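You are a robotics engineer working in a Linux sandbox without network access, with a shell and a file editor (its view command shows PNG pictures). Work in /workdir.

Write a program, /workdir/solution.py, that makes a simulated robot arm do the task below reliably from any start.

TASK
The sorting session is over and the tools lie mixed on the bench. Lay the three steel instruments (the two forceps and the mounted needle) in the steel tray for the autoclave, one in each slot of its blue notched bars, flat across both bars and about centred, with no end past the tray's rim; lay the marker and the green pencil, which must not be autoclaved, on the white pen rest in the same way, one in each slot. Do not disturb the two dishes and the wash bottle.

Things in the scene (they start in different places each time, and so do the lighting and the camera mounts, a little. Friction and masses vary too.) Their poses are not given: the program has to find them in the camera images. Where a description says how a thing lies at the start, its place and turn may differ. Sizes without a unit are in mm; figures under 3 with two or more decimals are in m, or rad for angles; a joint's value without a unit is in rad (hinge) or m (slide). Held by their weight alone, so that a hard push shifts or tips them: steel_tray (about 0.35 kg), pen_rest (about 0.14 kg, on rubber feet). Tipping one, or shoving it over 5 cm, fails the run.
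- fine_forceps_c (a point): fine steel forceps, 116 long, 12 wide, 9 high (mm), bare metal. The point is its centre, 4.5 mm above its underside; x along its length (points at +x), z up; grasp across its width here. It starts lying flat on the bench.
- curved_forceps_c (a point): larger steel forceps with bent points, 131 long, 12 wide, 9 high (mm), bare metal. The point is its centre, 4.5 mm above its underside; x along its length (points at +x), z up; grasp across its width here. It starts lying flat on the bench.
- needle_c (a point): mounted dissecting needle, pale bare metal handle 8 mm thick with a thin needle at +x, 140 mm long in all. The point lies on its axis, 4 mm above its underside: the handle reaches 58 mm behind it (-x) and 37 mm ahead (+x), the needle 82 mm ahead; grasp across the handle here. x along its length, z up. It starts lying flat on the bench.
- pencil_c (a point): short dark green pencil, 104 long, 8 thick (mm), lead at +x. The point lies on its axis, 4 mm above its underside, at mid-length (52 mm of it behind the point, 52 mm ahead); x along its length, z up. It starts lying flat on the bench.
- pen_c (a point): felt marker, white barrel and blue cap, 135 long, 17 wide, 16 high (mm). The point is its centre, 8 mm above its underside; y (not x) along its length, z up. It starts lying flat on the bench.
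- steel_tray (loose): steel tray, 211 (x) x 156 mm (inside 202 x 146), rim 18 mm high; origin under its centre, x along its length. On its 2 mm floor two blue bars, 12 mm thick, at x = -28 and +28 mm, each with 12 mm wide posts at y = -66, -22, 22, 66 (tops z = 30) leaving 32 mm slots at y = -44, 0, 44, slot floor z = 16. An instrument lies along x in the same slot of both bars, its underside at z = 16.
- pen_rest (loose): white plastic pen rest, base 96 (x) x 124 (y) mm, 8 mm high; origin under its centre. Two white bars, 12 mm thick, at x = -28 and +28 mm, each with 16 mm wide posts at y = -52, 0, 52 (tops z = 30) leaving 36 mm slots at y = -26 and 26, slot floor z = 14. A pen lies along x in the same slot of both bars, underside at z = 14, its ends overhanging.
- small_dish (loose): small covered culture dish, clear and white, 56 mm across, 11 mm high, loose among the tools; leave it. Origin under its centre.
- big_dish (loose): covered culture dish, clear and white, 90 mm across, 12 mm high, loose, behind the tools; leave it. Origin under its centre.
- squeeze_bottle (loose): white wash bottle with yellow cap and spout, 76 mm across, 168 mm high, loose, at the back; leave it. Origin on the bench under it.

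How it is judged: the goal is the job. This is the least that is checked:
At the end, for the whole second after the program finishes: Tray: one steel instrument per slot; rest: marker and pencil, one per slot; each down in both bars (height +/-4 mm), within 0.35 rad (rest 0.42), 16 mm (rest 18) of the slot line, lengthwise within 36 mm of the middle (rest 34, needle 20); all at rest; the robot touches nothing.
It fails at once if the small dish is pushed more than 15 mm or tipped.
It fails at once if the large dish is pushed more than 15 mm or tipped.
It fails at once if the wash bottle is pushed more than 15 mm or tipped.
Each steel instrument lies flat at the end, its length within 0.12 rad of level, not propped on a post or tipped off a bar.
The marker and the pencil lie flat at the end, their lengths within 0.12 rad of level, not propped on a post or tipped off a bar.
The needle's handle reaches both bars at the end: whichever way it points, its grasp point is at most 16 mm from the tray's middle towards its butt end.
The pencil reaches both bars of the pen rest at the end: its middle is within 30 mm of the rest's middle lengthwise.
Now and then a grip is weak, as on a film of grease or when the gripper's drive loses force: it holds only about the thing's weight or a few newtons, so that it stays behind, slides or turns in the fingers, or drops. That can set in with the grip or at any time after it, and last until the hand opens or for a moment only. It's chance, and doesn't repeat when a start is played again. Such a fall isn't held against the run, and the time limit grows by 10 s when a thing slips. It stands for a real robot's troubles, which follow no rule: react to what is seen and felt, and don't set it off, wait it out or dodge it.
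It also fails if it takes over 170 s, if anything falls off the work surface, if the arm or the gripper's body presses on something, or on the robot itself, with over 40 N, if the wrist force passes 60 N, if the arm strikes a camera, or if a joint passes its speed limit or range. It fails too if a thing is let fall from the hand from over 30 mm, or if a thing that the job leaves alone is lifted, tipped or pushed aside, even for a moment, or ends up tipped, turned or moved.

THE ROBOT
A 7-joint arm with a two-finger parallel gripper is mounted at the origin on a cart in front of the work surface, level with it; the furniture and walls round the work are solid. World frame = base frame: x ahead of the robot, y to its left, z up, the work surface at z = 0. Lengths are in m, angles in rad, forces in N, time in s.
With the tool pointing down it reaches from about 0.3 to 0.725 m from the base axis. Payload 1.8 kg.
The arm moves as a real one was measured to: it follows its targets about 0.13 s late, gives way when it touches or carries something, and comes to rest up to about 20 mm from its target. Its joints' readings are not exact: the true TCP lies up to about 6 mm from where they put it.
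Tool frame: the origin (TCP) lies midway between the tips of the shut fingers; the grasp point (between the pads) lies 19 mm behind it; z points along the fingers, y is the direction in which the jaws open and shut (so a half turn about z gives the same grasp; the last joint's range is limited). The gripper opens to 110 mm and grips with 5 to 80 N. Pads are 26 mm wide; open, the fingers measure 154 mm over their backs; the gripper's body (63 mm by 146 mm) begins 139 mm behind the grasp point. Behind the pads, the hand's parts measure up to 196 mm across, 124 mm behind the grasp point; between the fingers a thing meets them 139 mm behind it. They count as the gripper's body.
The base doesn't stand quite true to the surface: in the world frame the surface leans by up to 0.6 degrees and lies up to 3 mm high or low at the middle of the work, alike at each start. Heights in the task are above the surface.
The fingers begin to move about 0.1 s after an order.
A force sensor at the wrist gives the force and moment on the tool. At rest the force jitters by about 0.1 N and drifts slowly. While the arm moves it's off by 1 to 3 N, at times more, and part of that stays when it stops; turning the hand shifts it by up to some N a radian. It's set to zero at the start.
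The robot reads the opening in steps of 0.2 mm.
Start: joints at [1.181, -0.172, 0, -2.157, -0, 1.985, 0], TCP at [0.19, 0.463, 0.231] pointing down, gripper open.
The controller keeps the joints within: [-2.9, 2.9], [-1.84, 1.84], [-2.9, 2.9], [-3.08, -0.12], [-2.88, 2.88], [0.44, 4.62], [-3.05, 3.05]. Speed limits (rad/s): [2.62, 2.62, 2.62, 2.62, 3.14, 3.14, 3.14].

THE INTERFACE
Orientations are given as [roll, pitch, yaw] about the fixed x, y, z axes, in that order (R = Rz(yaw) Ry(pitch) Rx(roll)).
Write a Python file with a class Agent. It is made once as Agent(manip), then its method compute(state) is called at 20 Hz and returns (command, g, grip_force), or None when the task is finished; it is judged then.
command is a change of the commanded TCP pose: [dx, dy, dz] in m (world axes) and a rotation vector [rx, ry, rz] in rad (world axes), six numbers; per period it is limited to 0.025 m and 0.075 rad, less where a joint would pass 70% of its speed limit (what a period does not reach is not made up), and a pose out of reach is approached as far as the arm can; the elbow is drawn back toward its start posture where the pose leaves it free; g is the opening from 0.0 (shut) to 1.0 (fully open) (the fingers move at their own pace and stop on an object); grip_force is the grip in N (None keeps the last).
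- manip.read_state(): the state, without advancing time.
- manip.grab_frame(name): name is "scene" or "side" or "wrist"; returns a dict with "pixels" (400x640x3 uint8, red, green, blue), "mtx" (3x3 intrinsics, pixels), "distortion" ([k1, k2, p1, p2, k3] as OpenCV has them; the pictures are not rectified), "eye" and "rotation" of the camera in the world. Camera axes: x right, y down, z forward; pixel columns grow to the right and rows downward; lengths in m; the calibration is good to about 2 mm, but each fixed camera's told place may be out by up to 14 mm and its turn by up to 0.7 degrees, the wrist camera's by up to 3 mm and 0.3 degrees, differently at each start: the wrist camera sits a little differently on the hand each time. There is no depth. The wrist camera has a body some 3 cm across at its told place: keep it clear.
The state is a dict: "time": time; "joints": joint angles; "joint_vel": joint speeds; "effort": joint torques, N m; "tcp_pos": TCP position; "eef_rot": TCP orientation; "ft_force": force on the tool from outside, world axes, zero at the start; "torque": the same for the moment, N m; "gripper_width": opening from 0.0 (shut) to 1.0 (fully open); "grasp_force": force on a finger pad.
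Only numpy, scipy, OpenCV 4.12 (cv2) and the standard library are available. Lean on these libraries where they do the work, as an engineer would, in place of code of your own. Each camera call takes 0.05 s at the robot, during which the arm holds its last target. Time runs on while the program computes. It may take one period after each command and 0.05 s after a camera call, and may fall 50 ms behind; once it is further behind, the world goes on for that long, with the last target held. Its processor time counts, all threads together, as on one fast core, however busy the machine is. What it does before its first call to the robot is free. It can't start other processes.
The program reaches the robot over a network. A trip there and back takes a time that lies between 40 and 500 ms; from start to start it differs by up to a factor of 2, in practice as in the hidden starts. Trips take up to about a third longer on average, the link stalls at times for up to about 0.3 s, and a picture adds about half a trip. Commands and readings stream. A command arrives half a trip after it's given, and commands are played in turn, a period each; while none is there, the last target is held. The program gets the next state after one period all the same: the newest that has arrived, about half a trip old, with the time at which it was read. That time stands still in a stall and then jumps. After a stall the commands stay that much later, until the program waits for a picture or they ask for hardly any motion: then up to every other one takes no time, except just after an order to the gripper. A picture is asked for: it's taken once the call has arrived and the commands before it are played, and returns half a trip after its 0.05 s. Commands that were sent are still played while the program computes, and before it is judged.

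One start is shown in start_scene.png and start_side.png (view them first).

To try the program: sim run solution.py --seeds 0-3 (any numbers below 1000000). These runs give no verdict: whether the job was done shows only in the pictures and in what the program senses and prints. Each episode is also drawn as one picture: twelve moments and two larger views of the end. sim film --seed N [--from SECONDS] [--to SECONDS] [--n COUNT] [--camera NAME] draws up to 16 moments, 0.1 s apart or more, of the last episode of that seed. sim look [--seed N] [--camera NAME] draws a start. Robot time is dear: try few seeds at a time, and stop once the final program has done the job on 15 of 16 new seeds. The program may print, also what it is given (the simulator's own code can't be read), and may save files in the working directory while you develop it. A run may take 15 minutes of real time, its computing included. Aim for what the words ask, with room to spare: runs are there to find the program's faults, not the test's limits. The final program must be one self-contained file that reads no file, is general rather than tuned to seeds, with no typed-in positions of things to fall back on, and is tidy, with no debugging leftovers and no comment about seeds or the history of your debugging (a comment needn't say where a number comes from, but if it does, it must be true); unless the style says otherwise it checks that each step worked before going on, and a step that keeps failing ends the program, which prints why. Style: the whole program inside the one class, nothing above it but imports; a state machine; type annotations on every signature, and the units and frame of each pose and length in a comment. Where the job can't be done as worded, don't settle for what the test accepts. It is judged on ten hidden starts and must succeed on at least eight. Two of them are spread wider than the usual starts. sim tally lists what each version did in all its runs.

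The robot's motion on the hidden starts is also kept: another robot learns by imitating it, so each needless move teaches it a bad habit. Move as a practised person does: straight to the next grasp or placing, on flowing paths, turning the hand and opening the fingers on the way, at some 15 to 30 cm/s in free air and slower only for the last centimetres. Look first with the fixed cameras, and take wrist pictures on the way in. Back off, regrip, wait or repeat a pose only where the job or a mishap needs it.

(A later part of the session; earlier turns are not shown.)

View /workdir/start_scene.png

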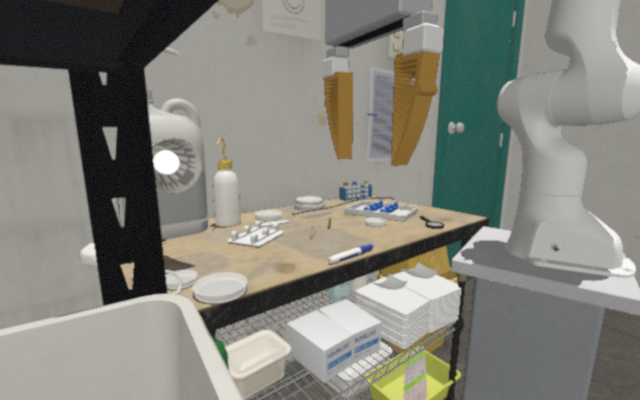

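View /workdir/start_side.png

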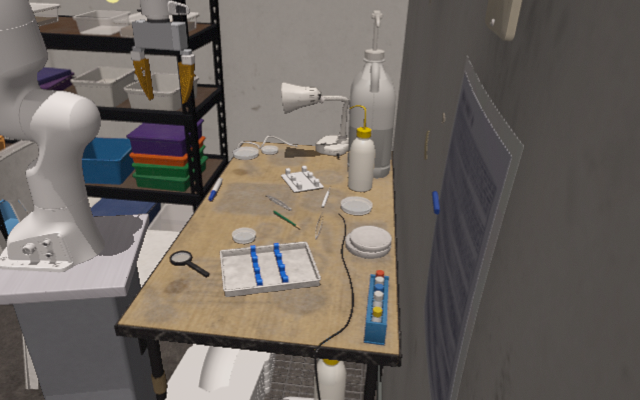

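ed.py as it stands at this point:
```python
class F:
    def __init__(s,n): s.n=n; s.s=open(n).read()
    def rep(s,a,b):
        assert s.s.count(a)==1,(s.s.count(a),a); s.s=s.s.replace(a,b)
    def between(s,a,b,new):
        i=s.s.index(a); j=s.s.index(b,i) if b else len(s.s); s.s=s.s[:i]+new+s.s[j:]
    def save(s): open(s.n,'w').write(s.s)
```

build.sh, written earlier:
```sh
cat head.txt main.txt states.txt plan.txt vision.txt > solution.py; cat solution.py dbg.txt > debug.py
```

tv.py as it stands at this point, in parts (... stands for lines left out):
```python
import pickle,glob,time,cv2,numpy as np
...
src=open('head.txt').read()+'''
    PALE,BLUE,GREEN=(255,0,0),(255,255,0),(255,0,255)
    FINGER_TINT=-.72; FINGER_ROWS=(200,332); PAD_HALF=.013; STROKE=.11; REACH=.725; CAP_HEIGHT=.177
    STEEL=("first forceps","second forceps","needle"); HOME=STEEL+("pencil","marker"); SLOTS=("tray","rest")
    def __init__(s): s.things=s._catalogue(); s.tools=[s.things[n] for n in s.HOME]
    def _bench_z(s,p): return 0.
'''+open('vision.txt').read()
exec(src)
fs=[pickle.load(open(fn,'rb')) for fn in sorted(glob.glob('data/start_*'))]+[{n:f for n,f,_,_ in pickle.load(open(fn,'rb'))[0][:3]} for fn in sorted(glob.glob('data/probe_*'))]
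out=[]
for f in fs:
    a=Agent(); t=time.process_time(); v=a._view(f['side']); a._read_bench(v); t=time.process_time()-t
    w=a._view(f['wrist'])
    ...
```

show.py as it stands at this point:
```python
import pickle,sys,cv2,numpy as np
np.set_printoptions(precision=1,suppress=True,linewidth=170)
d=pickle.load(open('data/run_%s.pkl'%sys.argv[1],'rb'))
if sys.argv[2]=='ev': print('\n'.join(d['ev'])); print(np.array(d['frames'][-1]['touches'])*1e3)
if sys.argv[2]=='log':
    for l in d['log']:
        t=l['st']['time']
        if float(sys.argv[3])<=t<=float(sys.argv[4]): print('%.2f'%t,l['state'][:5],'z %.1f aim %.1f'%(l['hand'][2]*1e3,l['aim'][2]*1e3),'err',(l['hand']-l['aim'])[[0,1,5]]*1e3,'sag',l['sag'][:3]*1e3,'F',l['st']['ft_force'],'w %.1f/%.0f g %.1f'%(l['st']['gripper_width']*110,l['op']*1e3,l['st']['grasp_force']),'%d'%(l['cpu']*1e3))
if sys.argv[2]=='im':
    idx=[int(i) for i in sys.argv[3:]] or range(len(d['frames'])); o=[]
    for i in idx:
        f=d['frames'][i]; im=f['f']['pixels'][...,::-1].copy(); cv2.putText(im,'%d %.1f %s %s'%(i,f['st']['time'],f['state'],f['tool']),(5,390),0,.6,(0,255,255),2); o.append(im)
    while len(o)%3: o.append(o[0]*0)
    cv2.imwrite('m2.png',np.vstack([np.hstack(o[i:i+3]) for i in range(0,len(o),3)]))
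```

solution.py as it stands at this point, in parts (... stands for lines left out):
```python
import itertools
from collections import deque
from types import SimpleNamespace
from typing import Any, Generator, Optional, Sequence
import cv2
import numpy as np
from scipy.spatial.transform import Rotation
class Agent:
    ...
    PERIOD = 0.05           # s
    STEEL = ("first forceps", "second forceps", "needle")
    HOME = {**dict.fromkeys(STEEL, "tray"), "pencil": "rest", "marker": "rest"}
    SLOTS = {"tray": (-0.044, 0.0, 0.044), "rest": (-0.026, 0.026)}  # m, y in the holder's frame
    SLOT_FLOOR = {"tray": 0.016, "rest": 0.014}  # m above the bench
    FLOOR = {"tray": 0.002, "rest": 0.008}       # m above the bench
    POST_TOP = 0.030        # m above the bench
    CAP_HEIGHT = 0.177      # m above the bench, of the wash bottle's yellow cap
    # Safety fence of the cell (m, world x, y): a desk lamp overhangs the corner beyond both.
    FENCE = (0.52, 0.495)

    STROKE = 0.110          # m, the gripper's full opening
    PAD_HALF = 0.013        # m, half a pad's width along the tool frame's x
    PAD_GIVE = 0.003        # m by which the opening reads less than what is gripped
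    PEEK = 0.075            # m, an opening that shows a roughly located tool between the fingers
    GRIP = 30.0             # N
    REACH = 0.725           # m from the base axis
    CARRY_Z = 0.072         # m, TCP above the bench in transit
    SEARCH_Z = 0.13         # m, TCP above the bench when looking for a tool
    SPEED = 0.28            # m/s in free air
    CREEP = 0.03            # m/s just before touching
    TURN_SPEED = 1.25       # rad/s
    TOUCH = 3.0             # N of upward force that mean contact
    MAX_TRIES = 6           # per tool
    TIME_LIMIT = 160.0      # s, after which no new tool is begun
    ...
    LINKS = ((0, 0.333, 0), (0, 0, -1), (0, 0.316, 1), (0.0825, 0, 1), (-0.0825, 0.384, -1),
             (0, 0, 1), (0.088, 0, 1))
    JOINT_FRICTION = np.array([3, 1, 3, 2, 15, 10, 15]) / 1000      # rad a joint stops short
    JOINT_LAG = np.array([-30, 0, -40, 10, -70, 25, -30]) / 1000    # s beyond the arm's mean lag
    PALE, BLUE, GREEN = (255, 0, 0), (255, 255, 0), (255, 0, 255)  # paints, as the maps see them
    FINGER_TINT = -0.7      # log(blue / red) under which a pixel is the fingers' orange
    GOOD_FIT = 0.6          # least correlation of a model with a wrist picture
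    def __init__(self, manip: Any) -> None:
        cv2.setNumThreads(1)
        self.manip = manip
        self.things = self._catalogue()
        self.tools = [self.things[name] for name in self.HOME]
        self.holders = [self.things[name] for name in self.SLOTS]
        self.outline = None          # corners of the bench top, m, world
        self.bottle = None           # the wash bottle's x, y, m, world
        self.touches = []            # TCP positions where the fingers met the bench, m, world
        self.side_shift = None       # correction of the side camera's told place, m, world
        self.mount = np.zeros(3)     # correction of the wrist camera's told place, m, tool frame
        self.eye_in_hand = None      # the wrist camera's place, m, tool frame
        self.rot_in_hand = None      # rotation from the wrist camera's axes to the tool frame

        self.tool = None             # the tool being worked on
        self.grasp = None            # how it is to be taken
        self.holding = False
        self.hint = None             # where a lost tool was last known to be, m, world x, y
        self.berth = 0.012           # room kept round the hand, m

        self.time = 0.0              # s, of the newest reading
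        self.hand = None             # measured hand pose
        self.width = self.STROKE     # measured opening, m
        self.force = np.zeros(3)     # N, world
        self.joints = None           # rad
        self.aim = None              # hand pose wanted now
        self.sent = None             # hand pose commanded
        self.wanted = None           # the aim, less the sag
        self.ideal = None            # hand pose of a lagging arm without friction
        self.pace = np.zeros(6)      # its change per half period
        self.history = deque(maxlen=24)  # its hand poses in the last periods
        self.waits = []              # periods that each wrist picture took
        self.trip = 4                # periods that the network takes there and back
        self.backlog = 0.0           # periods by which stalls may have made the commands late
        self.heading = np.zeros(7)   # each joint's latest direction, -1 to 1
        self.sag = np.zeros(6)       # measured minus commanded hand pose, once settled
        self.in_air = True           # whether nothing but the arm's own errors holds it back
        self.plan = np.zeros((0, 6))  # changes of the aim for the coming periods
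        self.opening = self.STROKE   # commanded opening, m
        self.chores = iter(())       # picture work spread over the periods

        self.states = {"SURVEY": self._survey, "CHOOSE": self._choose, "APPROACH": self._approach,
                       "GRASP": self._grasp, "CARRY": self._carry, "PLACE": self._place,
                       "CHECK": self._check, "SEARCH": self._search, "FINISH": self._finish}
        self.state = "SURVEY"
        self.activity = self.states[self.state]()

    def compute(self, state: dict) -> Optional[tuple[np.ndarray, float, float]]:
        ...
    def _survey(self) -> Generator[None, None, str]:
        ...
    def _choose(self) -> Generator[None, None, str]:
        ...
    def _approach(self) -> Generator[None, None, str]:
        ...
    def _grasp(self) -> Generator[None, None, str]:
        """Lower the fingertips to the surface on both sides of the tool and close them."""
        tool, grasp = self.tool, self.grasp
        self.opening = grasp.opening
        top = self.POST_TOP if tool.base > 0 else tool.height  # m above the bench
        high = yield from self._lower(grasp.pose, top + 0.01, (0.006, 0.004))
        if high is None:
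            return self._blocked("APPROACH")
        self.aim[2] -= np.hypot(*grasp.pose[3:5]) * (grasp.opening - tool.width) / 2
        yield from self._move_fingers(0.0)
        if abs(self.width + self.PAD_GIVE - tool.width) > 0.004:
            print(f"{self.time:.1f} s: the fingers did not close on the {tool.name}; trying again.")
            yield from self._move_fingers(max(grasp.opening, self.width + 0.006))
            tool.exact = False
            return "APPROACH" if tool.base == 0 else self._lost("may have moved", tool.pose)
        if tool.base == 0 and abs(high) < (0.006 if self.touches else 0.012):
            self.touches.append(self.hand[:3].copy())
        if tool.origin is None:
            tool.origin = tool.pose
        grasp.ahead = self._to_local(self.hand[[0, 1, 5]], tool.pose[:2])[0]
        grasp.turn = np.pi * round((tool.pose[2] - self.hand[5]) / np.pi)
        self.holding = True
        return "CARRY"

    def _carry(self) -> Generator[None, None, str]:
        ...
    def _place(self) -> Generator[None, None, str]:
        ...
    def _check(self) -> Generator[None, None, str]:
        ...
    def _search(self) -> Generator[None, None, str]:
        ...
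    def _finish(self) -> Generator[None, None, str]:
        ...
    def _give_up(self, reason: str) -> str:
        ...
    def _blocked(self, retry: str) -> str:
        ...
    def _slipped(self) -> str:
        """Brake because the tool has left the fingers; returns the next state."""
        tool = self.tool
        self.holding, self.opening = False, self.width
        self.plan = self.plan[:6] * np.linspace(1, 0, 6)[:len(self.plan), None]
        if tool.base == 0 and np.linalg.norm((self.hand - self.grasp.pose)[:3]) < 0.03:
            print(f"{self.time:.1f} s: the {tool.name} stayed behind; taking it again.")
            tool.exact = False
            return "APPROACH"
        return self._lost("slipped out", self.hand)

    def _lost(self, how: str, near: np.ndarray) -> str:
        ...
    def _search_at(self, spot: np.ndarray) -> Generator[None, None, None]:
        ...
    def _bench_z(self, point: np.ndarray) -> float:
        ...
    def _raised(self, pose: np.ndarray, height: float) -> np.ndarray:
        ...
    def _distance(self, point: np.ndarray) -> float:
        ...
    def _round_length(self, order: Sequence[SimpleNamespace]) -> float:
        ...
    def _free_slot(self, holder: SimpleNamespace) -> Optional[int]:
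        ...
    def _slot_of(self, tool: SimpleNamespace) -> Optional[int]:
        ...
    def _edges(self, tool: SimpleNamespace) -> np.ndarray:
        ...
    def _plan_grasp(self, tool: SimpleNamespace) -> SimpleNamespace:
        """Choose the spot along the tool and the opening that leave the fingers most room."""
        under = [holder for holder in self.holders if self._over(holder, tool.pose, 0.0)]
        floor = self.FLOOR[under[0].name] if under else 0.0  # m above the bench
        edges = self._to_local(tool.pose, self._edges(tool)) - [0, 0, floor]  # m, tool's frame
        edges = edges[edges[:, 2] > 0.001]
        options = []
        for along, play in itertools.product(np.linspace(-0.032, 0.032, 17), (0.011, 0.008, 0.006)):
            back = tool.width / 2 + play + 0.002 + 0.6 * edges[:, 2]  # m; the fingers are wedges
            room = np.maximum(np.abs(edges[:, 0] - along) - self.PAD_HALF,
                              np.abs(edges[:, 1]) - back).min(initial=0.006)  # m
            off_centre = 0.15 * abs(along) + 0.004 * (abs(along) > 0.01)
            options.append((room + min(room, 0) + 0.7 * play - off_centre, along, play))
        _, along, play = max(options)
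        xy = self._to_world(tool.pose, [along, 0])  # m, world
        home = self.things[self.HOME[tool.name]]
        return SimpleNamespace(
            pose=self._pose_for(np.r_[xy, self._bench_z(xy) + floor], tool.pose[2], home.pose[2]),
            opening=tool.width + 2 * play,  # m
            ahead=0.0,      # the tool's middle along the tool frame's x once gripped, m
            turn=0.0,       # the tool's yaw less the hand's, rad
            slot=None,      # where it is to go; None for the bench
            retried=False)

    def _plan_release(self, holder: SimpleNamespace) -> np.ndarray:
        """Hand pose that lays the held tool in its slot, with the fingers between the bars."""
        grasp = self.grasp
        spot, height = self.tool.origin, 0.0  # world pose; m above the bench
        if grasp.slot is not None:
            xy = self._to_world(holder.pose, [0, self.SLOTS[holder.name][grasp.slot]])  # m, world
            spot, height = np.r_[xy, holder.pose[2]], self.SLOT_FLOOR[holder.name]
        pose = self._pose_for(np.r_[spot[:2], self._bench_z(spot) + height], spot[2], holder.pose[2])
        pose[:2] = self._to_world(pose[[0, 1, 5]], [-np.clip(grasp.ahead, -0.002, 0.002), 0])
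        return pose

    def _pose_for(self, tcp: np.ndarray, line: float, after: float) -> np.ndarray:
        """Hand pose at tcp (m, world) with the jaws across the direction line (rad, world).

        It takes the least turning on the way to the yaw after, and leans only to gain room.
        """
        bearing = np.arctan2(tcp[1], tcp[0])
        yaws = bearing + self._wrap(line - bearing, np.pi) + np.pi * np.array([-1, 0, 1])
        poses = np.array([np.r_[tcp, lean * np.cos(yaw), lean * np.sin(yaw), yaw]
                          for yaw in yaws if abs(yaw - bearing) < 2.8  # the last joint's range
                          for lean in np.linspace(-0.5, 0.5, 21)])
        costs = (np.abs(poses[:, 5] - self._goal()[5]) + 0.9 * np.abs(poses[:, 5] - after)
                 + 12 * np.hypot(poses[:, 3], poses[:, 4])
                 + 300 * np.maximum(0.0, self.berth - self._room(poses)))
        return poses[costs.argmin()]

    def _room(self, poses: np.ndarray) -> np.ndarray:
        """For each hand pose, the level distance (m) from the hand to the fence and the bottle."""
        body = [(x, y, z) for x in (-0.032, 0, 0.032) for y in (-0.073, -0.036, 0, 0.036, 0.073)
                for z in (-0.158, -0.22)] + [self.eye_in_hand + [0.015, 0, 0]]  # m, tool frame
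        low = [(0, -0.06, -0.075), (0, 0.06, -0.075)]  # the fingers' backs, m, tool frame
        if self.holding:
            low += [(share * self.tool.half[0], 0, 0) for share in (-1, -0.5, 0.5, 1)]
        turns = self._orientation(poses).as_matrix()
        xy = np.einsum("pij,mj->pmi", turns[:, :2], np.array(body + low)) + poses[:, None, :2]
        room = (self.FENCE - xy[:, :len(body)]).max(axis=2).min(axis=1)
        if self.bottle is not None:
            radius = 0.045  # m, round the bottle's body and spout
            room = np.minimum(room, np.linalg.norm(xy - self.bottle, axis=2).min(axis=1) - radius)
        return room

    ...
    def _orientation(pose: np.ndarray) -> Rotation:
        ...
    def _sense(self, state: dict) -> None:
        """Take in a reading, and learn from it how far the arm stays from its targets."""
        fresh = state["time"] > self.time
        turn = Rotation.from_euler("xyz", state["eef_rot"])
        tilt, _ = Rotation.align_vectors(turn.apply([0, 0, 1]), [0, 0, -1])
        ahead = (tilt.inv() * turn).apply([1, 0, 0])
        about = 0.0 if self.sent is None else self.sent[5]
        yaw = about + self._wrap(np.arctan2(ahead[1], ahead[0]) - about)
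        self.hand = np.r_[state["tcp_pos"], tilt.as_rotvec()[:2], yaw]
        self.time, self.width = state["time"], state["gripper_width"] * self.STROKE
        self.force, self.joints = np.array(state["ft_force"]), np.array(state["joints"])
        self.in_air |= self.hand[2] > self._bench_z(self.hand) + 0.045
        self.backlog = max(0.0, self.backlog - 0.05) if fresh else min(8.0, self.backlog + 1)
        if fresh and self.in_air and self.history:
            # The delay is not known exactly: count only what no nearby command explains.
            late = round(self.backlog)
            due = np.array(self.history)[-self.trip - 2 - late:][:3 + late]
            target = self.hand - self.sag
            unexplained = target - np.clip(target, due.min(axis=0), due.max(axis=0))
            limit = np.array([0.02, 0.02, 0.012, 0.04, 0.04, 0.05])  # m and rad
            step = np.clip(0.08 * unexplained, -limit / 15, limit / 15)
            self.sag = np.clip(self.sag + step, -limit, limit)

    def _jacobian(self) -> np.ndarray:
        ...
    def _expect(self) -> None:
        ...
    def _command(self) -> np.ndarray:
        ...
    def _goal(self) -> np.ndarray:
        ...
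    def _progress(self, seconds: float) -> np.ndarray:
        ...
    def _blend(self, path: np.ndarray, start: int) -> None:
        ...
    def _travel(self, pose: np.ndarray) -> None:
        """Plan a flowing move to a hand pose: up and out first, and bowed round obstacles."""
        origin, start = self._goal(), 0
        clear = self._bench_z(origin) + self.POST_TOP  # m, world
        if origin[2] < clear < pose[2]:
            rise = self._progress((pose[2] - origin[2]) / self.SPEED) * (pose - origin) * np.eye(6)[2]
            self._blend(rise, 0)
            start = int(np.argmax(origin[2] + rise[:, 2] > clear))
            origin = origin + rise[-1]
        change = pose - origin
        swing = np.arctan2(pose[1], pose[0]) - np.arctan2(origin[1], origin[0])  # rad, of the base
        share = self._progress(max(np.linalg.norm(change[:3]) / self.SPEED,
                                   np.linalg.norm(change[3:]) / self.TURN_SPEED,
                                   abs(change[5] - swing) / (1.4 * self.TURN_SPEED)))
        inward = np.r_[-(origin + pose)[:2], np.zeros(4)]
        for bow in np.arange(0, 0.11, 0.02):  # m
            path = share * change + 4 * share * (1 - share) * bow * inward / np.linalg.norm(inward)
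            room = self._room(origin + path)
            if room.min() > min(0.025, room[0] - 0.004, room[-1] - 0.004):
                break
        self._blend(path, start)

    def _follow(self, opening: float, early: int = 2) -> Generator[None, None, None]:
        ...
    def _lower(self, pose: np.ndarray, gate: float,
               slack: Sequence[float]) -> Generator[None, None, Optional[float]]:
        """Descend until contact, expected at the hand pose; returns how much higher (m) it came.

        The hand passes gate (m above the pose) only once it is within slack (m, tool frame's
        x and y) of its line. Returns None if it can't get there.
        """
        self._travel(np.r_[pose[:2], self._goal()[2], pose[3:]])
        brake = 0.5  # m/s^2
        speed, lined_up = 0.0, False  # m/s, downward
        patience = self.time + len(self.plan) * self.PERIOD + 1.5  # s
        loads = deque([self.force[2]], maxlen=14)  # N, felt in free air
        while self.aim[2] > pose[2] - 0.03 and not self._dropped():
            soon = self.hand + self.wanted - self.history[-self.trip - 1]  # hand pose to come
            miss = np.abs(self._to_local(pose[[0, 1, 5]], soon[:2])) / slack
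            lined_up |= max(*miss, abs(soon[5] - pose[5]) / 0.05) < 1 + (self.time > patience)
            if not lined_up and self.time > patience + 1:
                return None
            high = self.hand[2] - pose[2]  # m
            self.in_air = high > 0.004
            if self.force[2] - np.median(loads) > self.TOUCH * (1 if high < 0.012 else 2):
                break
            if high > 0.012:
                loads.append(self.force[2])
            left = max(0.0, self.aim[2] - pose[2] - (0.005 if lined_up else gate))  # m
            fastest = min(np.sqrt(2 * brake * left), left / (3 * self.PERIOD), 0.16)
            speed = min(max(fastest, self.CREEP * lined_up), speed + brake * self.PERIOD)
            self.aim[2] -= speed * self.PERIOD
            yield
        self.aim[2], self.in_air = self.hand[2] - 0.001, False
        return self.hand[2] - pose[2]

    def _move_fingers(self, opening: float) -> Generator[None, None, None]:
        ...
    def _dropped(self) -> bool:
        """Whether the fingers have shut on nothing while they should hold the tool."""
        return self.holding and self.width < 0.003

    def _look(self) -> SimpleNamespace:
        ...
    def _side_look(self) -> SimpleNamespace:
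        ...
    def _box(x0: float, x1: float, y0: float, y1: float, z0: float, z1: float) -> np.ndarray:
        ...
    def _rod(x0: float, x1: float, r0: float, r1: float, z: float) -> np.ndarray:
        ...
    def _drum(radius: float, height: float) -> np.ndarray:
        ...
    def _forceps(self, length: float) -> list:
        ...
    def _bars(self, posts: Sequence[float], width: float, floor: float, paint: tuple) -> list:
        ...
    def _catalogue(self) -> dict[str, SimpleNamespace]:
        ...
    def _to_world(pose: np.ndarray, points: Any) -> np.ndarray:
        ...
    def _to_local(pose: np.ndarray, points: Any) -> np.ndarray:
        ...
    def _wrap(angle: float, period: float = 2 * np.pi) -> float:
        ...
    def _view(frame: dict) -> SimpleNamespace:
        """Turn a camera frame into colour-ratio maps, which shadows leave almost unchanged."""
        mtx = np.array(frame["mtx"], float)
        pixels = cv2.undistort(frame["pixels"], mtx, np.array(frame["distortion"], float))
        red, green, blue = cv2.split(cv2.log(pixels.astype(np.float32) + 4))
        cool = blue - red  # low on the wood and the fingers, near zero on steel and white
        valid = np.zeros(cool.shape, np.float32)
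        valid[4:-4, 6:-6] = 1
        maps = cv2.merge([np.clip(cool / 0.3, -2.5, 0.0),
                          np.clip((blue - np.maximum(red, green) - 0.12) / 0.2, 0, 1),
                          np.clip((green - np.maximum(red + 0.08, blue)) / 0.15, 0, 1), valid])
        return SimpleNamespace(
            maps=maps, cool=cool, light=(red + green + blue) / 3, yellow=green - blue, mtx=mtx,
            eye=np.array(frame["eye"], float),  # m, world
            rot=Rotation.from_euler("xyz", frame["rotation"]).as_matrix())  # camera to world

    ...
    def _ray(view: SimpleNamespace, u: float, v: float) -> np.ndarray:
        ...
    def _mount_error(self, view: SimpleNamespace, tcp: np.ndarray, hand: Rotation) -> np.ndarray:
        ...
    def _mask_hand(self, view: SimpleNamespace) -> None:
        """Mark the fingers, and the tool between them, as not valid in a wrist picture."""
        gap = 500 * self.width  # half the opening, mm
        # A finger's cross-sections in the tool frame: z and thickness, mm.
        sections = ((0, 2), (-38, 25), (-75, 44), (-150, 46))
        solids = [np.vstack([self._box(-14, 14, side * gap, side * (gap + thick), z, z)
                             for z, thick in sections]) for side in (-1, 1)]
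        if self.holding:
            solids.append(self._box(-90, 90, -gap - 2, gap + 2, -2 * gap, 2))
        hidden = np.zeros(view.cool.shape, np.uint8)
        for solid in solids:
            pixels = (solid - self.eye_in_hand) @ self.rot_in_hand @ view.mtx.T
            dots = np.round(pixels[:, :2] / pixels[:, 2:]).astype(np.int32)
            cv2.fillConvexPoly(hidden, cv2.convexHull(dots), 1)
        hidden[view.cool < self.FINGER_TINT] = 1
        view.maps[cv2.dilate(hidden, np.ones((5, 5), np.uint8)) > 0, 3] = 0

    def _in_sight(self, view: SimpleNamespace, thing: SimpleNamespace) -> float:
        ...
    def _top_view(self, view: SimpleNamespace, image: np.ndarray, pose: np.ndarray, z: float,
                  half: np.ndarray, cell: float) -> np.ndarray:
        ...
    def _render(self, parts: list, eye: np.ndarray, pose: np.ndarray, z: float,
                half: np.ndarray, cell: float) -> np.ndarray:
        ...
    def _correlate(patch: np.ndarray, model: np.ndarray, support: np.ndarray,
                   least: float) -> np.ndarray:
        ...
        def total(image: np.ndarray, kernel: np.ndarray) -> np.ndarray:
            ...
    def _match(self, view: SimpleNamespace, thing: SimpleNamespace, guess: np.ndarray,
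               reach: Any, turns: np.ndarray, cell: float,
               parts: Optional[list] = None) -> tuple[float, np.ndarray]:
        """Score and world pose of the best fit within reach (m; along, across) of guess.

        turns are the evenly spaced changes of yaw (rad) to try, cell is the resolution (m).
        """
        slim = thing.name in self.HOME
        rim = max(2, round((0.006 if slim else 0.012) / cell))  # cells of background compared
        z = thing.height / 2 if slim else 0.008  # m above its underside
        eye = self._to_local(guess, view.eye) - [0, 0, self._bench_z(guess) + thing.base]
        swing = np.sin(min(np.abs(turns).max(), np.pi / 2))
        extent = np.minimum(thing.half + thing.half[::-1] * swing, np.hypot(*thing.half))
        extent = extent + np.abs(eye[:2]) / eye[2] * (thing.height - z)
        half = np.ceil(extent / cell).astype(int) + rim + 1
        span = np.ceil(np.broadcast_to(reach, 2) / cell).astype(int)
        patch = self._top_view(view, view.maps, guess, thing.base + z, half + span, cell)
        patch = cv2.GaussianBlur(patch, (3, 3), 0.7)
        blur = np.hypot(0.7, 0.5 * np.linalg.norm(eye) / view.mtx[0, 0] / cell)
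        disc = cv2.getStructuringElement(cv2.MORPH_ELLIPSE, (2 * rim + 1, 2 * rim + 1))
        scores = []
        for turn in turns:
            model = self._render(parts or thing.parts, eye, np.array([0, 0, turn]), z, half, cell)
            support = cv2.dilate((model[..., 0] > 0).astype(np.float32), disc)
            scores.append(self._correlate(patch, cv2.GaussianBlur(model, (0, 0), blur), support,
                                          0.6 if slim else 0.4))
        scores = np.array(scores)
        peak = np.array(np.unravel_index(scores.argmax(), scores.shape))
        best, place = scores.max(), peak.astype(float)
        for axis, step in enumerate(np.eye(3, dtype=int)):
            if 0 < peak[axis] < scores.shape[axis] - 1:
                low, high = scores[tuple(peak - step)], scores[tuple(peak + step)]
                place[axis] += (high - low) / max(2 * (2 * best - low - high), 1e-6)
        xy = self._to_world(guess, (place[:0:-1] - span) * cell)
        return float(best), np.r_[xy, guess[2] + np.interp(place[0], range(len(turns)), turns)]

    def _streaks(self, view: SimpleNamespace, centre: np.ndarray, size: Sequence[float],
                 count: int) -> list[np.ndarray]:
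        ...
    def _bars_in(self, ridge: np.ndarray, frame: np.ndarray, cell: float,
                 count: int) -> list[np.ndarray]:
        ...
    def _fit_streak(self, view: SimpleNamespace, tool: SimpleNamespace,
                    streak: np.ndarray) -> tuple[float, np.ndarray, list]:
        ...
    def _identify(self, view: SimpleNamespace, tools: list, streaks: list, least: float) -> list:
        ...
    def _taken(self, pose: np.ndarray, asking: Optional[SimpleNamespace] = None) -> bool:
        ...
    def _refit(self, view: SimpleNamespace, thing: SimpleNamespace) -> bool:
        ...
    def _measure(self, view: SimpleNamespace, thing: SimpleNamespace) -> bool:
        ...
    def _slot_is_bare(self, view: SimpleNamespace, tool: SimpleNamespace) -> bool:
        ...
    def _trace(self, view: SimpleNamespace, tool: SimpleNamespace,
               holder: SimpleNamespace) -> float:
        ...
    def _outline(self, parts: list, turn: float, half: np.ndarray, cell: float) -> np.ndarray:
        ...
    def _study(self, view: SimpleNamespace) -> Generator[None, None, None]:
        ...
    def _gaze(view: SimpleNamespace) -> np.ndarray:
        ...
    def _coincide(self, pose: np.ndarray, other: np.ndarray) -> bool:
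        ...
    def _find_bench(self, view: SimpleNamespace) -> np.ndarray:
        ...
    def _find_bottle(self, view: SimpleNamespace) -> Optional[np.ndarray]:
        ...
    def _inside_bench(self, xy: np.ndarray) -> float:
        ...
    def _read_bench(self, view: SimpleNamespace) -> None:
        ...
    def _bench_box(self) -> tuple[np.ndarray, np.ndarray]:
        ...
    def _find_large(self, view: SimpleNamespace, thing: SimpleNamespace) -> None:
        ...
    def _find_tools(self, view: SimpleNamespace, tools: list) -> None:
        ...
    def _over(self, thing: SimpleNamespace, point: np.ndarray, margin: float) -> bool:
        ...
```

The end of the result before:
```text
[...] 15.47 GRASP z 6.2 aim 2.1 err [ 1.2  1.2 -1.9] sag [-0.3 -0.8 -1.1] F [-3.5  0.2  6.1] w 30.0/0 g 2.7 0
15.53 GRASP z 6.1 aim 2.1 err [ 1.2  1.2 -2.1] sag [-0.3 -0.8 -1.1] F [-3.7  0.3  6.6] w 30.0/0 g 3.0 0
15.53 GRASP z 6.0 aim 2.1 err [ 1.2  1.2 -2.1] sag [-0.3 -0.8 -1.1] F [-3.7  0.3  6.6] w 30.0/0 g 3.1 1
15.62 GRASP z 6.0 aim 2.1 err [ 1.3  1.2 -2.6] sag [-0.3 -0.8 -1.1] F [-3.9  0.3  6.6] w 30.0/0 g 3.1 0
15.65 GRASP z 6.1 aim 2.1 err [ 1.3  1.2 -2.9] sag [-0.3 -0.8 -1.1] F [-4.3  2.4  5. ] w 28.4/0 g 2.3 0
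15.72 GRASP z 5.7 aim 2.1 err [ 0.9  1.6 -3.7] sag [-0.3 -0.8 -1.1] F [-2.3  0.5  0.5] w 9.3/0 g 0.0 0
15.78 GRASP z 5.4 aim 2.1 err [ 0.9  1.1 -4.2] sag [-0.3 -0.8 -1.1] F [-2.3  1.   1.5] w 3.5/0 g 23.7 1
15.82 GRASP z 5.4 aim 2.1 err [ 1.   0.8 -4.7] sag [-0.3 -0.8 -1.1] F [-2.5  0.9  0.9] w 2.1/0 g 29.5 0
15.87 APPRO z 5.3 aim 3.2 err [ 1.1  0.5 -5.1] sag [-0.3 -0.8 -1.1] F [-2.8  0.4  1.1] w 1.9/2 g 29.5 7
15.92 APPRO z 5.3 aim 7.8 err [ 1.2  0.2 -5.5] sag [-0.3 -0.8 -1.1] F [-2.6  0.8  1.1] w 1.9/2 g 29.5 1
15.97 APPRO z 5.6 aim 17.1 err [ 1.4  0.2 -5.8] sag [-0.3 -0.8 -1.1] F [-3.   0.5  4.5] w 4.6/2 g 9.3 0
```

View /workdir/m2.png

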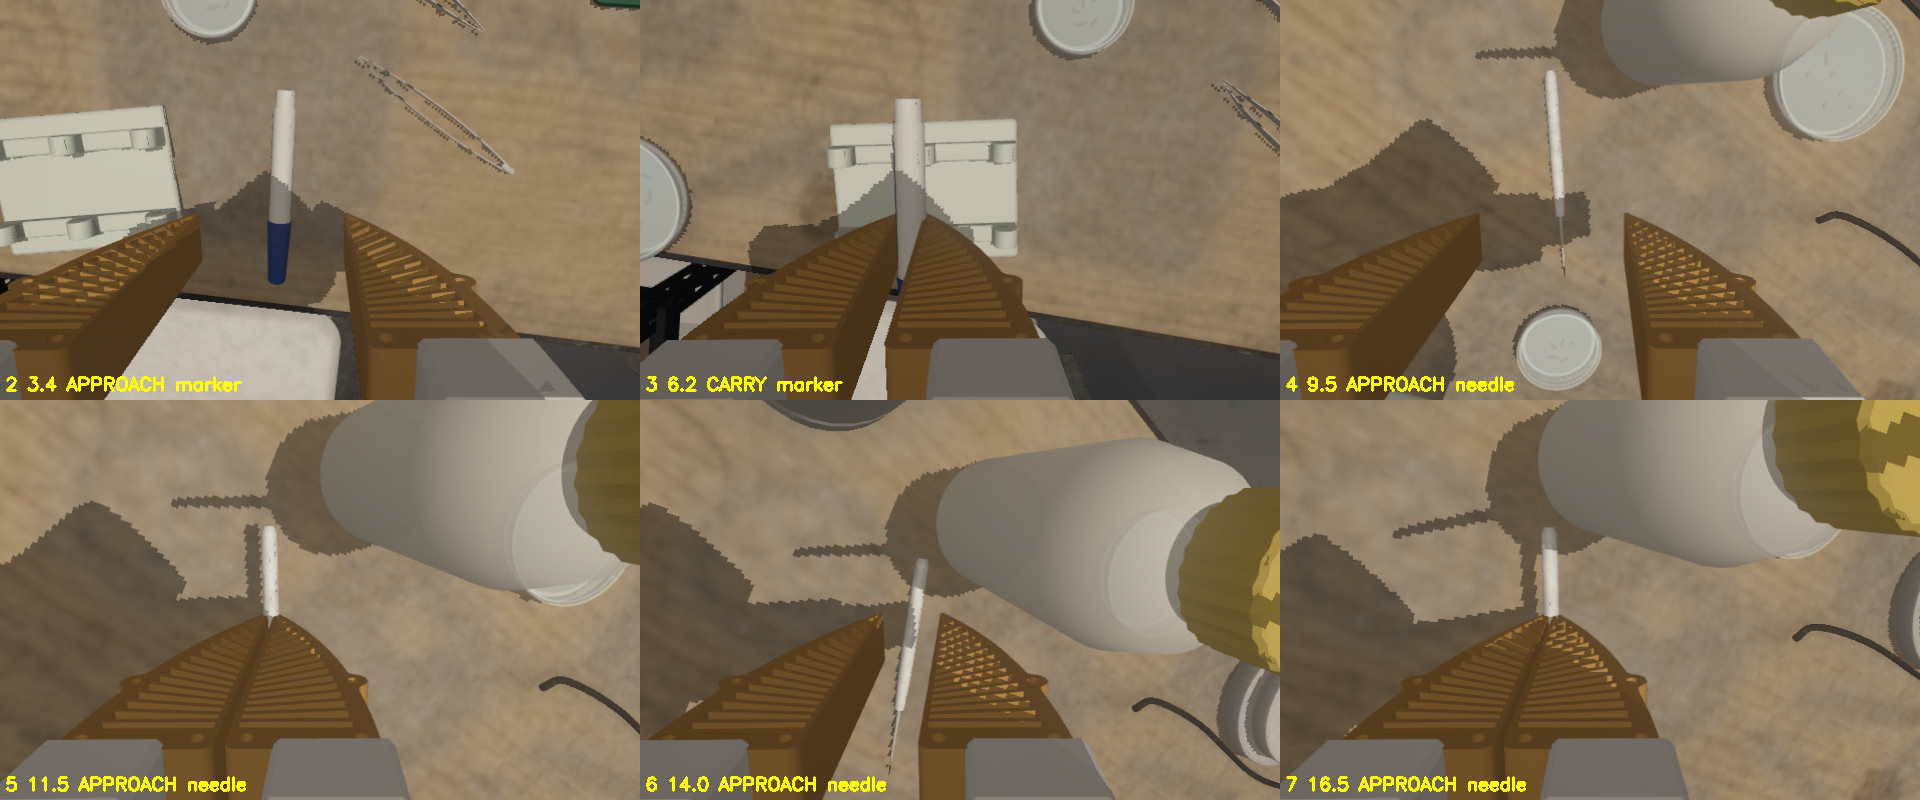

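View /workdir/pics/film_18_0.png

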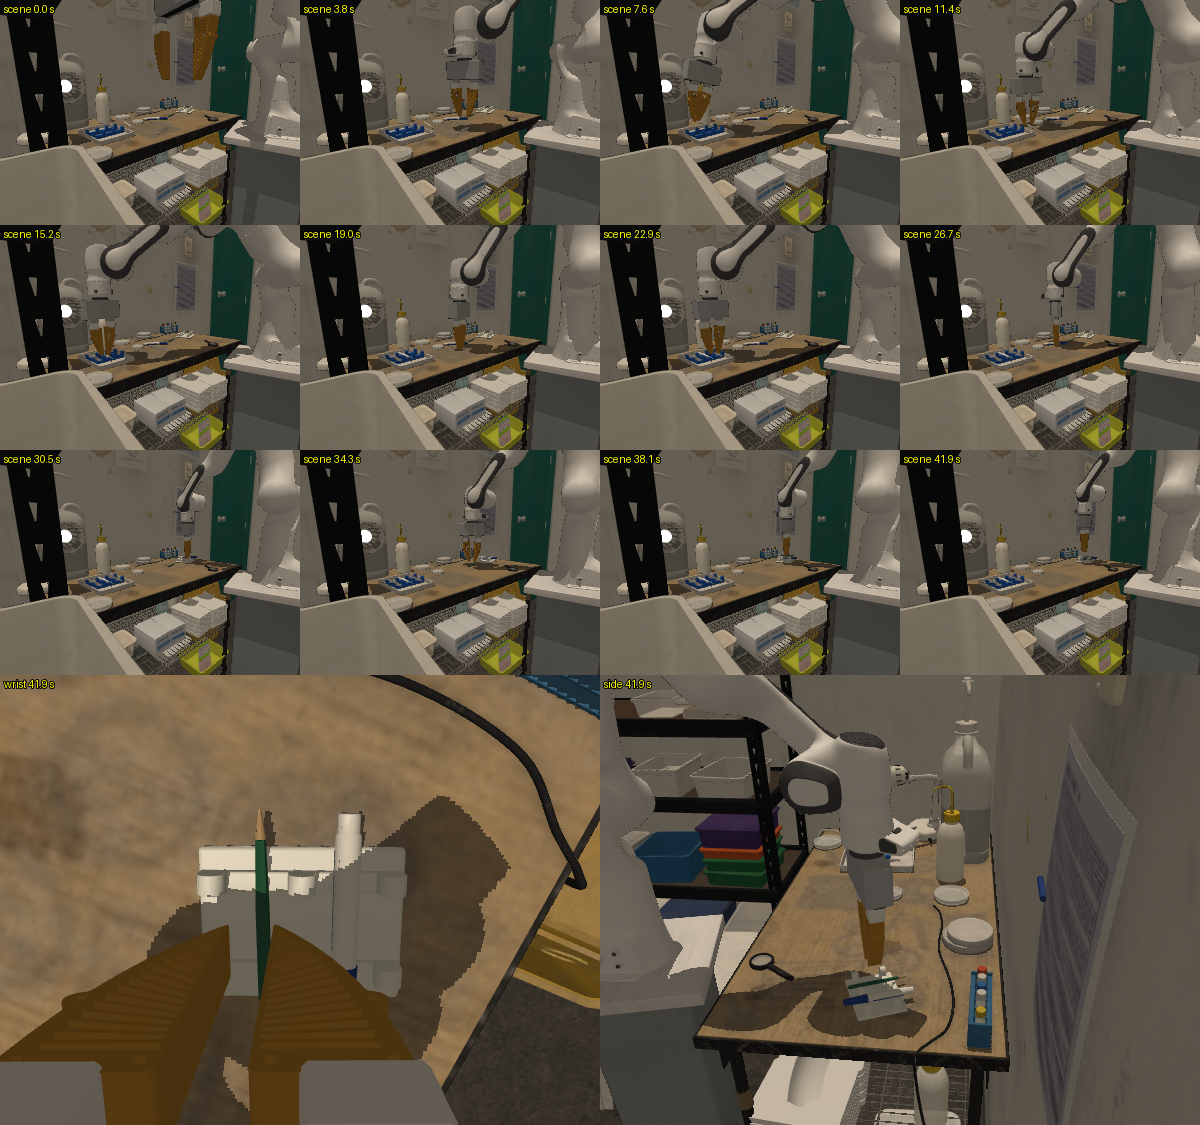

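```bash
cd /workdir; python3 show.py 79932 log 4.8 7.6 | awk 'NR%4==0'| cut -c1-130; python3 - <<'E'
from ed import F
f=F('plan.txt')
f.between("    def _pose_for","    def _room",'''    def _pose_for(self, spot: np.ndarray, height: float, after: float,
                  pitches: Sequence[float]) -> np.ndarray:
        """Hand pose with the jaws across the world pose spot, at height (m) above the bench.

        It takes the least turning on the way to the yaw after (rad, world). Only to gain room
        does it lean: sideways, or along the tool by one of the pitches (rad, tool frame).
        """
        bearing = np.arctan2(spot[1], spot[0])
        yaws = bearing + self._wrap(spot[2] - bearing, np.pi) + np.pi * np.array([-1, 0, 1])
        yaws = yaws[np.abs(yaws - bearing) < 2.8]  # the last joint's range
        yaw, roll, pitch = (grid.ravel() for grid in
                            np.meshgrid(yaws, np.linspace(-0.5, 0.5, 21), pitches))
        z = self._bench_z(spot) + height + self.PAD_HALF * np.abs(pitch)  # m, world
        poses = np.column_stack([np.tile(spot[:2], (len(z), 1)), z,
                                 roll * np.cos(yaw) - pitch * np.sin(yaw),
                                 roll * np.sin(yaw) + pitch * np.cos(yaw), yaw])
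        room = self._room(poses)
        costs = (np.abs(yaw - self._goal()[5]) + 0.9 * np.abs(yaw - after)
                 + 14 * np.abs(roll) + 12 * np.abs(pitch)
                 + 300 * np.maximum(0, self.berth - room) + 600 * np.maximum(0, -room))
        if height == 0:  # on the bench, a hand rolled far reaches a thin tool with its tips only
            costs += 45 * np.maximum(0, np.abs(roll) - 0.1) + 200 * np.maximum(0, np.abs(roll) - 0.2)
        return poses[costs.argmin()]

''')
f.rep('''        return SimpleNamespace(
            pose=self._pose_for(np.r_[xy, self._bench_z(xy) + floor], tool.pose[2], home.pose[2]),
''','''        pose = self._pose_for(np.r_[xy, tool.pose[2]], floor, home.pose[2],
                              np.linspace(-0.15, 0.15, 7))
        return SimpleNamespace(
            pose=pose,      # hand pose
            pitch=pose[4] * np.cos(pose[5]) - pose[3] * np.sin(pose[5]),  # rad, tool frame
''')
f.rep("self._pose_for(np.r_[spot[:2], self._bench_z(spot) + height], spot[2], holder.pose[2])","self._pose_for(spot, height, holder.pose[2], [grasp.pitch])")
f.rep("def _room(self, poses: np.ndarray) ->","def _room(self, poses: np.ndarray, laden: bool = False) ->")
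f.rep("        if self.holding:\n            low","        if laden:\n            low")
f.rep("self._room(origin + path)","self._room(origin + path, self.holding)")
f.rep("return self.holding and self.width < 0.003","return self.holding and self.width < (0.003 if self.squeeze < 0.1 else 0.001)")
f.rep("        self.in_air |=",'        self.squeeze = state["grasp_force"]\n        self.in_air |=')
f.rep('''            if self.force[2] - np.median(loads) > self.TOUCH * (1 if high < 0.012 else 2):
''','''            push = self.force[2] - np.median(loads)  # N
            if push > self.TOUCH * (1 if high < 0.012 else 2) \\
                    or (not self.holding and high < 0.003 and self.squeeze > 0.8):
''')
f.rep("[-self.trip - 2 - late:][:3 + late]","[-self.trip - 3 - late:][:4 + late]")
f.save()
f=F('main.txt'); f.rep("        self.joints = None","        self.squeeze = 0.0           # N on a pad\n        self.joints = None"); f.save()
f=F('states.txt')
f.rep("self.touches.append(self.hand[:3].copy())","self.touches.append(self.hand[:3] - [0, 0, self.PAD_HALF * abs(grasp.pitch)])")
f.rep("self.holding, self.opening = False, self.width","self.holding, self.opening = False, self.grasp.opening")
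f.rep("        if abs(self.width + self.PAD_GIVE - tool.width) > 0.004:","        if not max(0.0012, tool.width - self.PAD_GIVE) < self.width < tool.width + 0.004:")
f.save()
f=F('main.txt'); f.rep("PAD_GIVE = 0.003        # m by which the opening reads less than","PAD_GIVE = 0.009        # m by which the opening may read less than"); f.save()
f=F('vision.txt')
f.rep('''        patch = self._top_view(view, view.maps, guess, thing.base + z, half + span, cell)
        patch = cv2.GaussianBlur(patch, (3, 3), 0.7)
        blur = np.hypot(0.7,''','''        patch = self._top_view(view, view.maps, guess, thing.base + z, 2 * (half + span), cell / 2)
        patch = cv2.GaussianBlur(cv2.pyrDown(patch), (3, 3), 0.6)
        blur = np.hypot(0.72,''')
f.save()
E
sh build.sh; cat > summ.py <<'E'
import pickle,sys,cv2,numpy as np,re
o=[]
for k in sys.argv[1:]:
    d=pickle.load(open('data/run_%s.pkl'%k,'rb')); print('==',k)
    print(' '.join('%s:%s%s'%(m[1][:3],m[3],'' if m[2]=='1' else '!') for e in d['ev'] if (m:=re.search(r'refit f\d+ (.*) ex. ok(.) sc(\S+)',e))))
    print(' '.join(re.sub(r' +',' ',e.split('high=')[1].replace(' miss=','').replace(' lean=0.00','')) for e in d['ev'] if 'lower' in e))
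    fr=[f for f in d['frames'] if f['state']=='CHECK'][-2:]; ims=[f['f']['pixels'] for f in fr]
    while len(ims)<2: ims.append(d['frames'][-2]['f']['pixels'])
    ims=[i[:,40:560] for i in ims]+[cv2.resize(d['frames'][-1]['f']['pixels'][120:320,150:430],None,fx=2,fy=2,interpolation=cv2.INTER_CUBIC)]
    im=np.hstack(ims)[...,::-1].copy(); cv2.putText(im,k,(5,390),0,.7,(0,255,255),2); o.append(im)
cv2.imwrite('m.png',np.vstack(o))
E
cat > go.sh <<'E'
sim run ${2:-debug.py} --seeds $1 | grep -v drawn | sed 's/(forces smoothed.*limit)//' | tee out.txt; python3 summ.py $(grep LOG out.txt | awk '{print $2}')
E
sh go.sh 1-4
```

View /workdir/m.png

```text
5.00 CARRY z 4.4 aim 9.4 err [-2.1  0.5 -5.2] sag [ 1.  -2.5 -0.1] F [-3.   0.3  3.3] w 12.3/0 g 30.1 2
5.19 CARRY z 4.2 aim 51.2 err [-2.5 -1.1 -6.9] sag [ 1.  -2.5 -0.1] F [-2.7  0.5  1.7] w 13.2/0 g 4.4 1
5.39 CARRY z 12.0 aim 75.9 err [-12.7 -30.4 -32.6] sag [ 1.  -2.5 -0.1] F [-4.3 -0.4 -3.1] w 13.2/0 g 4.4 0
5.59 CARRY z 51.7 aim 76.4 err [-13.1 -69.2 -69.7] sag [ 0.8 -2.5 -0.8] F [-2.6  0.5  0.1] w 13.0/0 g 4.4 0
5.78 CARRY z 79.8 aim 76.4 err [ -9.5 -90.  -82.7] sag [ 1.  -2.6 -0.8] F [-2.9  0.1  0.4] w 13.0/0 g 4.4 0
5.99 CARRY z 87.4 aim 76.4 err [ -9.3 -63.9 -59. ] sag [ 1.  -2.8  1.9] F [-4.6 -1.1  0.5] w 13.0/0 g 4.4 0
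6.40 PLACE z 69.9 aim 63.9 err [ -3.2   0.6 -16. ] sag [-0.4 -2.9  1.5] F [-2.4  0.7 -0.1] w 13.0/0 g 4.4 2
6.60 PLACE z 65.8 aim 35.9 err [ -2.9   1.  -17.1] sag [-1.  -2.8  0.4] F [-3.   0.2 -0.2] w 13.0/0 g 4.4 0
6.80 PLACE z 53.9 aim 25.6 err [  1.2   5.2 -15.9] sag [-1.  -1.9  0.4] F [-3.   0.9 -0.5] w 13.0/0 g 4.4 0
7.00 PLACE z 29.5 aim 19.6 err [ -0.8   4.1 -11.7] sag [-0.9 -0.8  0.6] F [-2.9 -0.2 -0.9] w 13.0/0 g 4.4 3
7.20 PLACE z 18.6 aim 13.6 err [-1.7  3.6 -6.1] sag [-1.3 -0.3  0.4] F [-3.3  0.1 -0.3] w 13.0/0 g 4.4 1
7.40 PLACE z 16.7 aim 7.6 err [-1.1  4.1 -2.3] sag [-1.3 -0.3  0.4] F [-3.  -0.3  0.8] w 13.0/0 g 4.4 0
7.60 PLACE z 15.0 aim 14.0 err [-0.9  4.1 -1.5] sag [-1.3 -0.3  0.4] F [-4.6 -0.4  6.4] w 10.2/31 g 30.0 1
seed 1: ran (39.5 s, 1.15 s of it while the program computed)
  peaks : {'wrist_N': 13.32, 'joint_speed': 0.51}
  printed:
    All five tools lie in their slots.
    LOG 79932
seed 2: ran (39.92 s, 1.33 s of it while the program computed)
  peaks : {'wrist_N': 11.16, 'joint_speed': 0.42}
  printed:
    All five tools lie in their slots.
    LOG 65634
seed 3: ran (41.08 s, 0.9 s of it while the program computed)
  peaks : {'wrist_N': 13.61, 'joint_speed': 0.56}
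  printed:
    All five tools lie in their slots.
    LOG 36534
seed 4: ran (42.97 s, 2.28 s of it while the program computed)
  peaks : {'wrist_N': 13.26, 'joint_speed': 0.4}
  printed:
    31.2 s: the second forceps is not where it was seen; looking for it.
    All five tools lie in their slots.
    LOG 14365
4 run
== 79932
mar:0.93 sec:0.69 res:0.93 nee:0.95 sma:0.98 big:0.90 tra:0.96 pen:0.97 res:0.78 fir:0.63 sec:0.72 tra:0.91
4.2[-2.6 -3.1] 0.8[-1.6 2.4] -1.7[-1.4 -0.6] lean=0.15 -0.5[-0.5 1.1] lean=0.15 -0.6[-0.9 1.3] 0.5[-0.3 -0.5] -0.3[ 0.6 -0.9] -0.4[-0. -1.3] -0.8[-1.8 3.5] 0.7[ 0.4 -0.7]
== 65634
pen:0.96 nee:0.95 mar:0.96 res:0.97 mar:0.96 res:0.75 fir:0.73 tra:0.94 sma:0.97 nee:0.91 sec:0.73 tra:0.93
3.2[ 0.7 -2.5] 0.8[-4.1 -1.2] -0.1[0.3 2. ] -3.4[1.4 0.9] -0.3[-0.3 -2.2] -0.1[1.9 2.4] -0.8[-1.3 -4.6] 4.8[2.3 1.9] -0.7[-2. 2.2] -0.5[-0.1 0. ]
== 36534
nee:0.93 mar:0.95 sma:0.93 tra:0.96 mar:0.93 res:0.95 pen:0.98 res:0.67 sec:0.78 fir:0.76 tra:0.93
3.7[-4. -2.9] -0.4[-1.3 2. ] -1.4[-2. 3.] 1.3[ 0.3 -4.9] lean=0.15 -0.4[ 1.3 -0.1] lean=0.18 -0.1[0.7 1.3] lean=0.15 -1.0[-1.8 -1.2] -0.6[-1. -1.3] -0.8[-0.4 -0.1] -0.5[-1.3 -1.8]
== 14365
nee:0.97 fir:0.89 sma:0.94 tra:0.95 fir:0.82 pen:0.96 res:0.95 mar:0.95 sec:0.75 res:0.74 sec:0.47! sec:0.51! res:0.86 sec:0.62 sec:0.62 tra:0.93
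3.3[-1.3 -1. ] 0.1[ 2.2 -3.1] -0.8[-0.7 0.2] -0.2[-0.5 -0.5] -0.2[0.2 1.5] 1.4[ 2.6 -1.5] lean=0.10 -0.7[-0.9 -3.5] 0.9[ 2.6 -0.6] 2.0[-0.9 -1.4] lean=0.15 3.0[-0.6 0.3]
```

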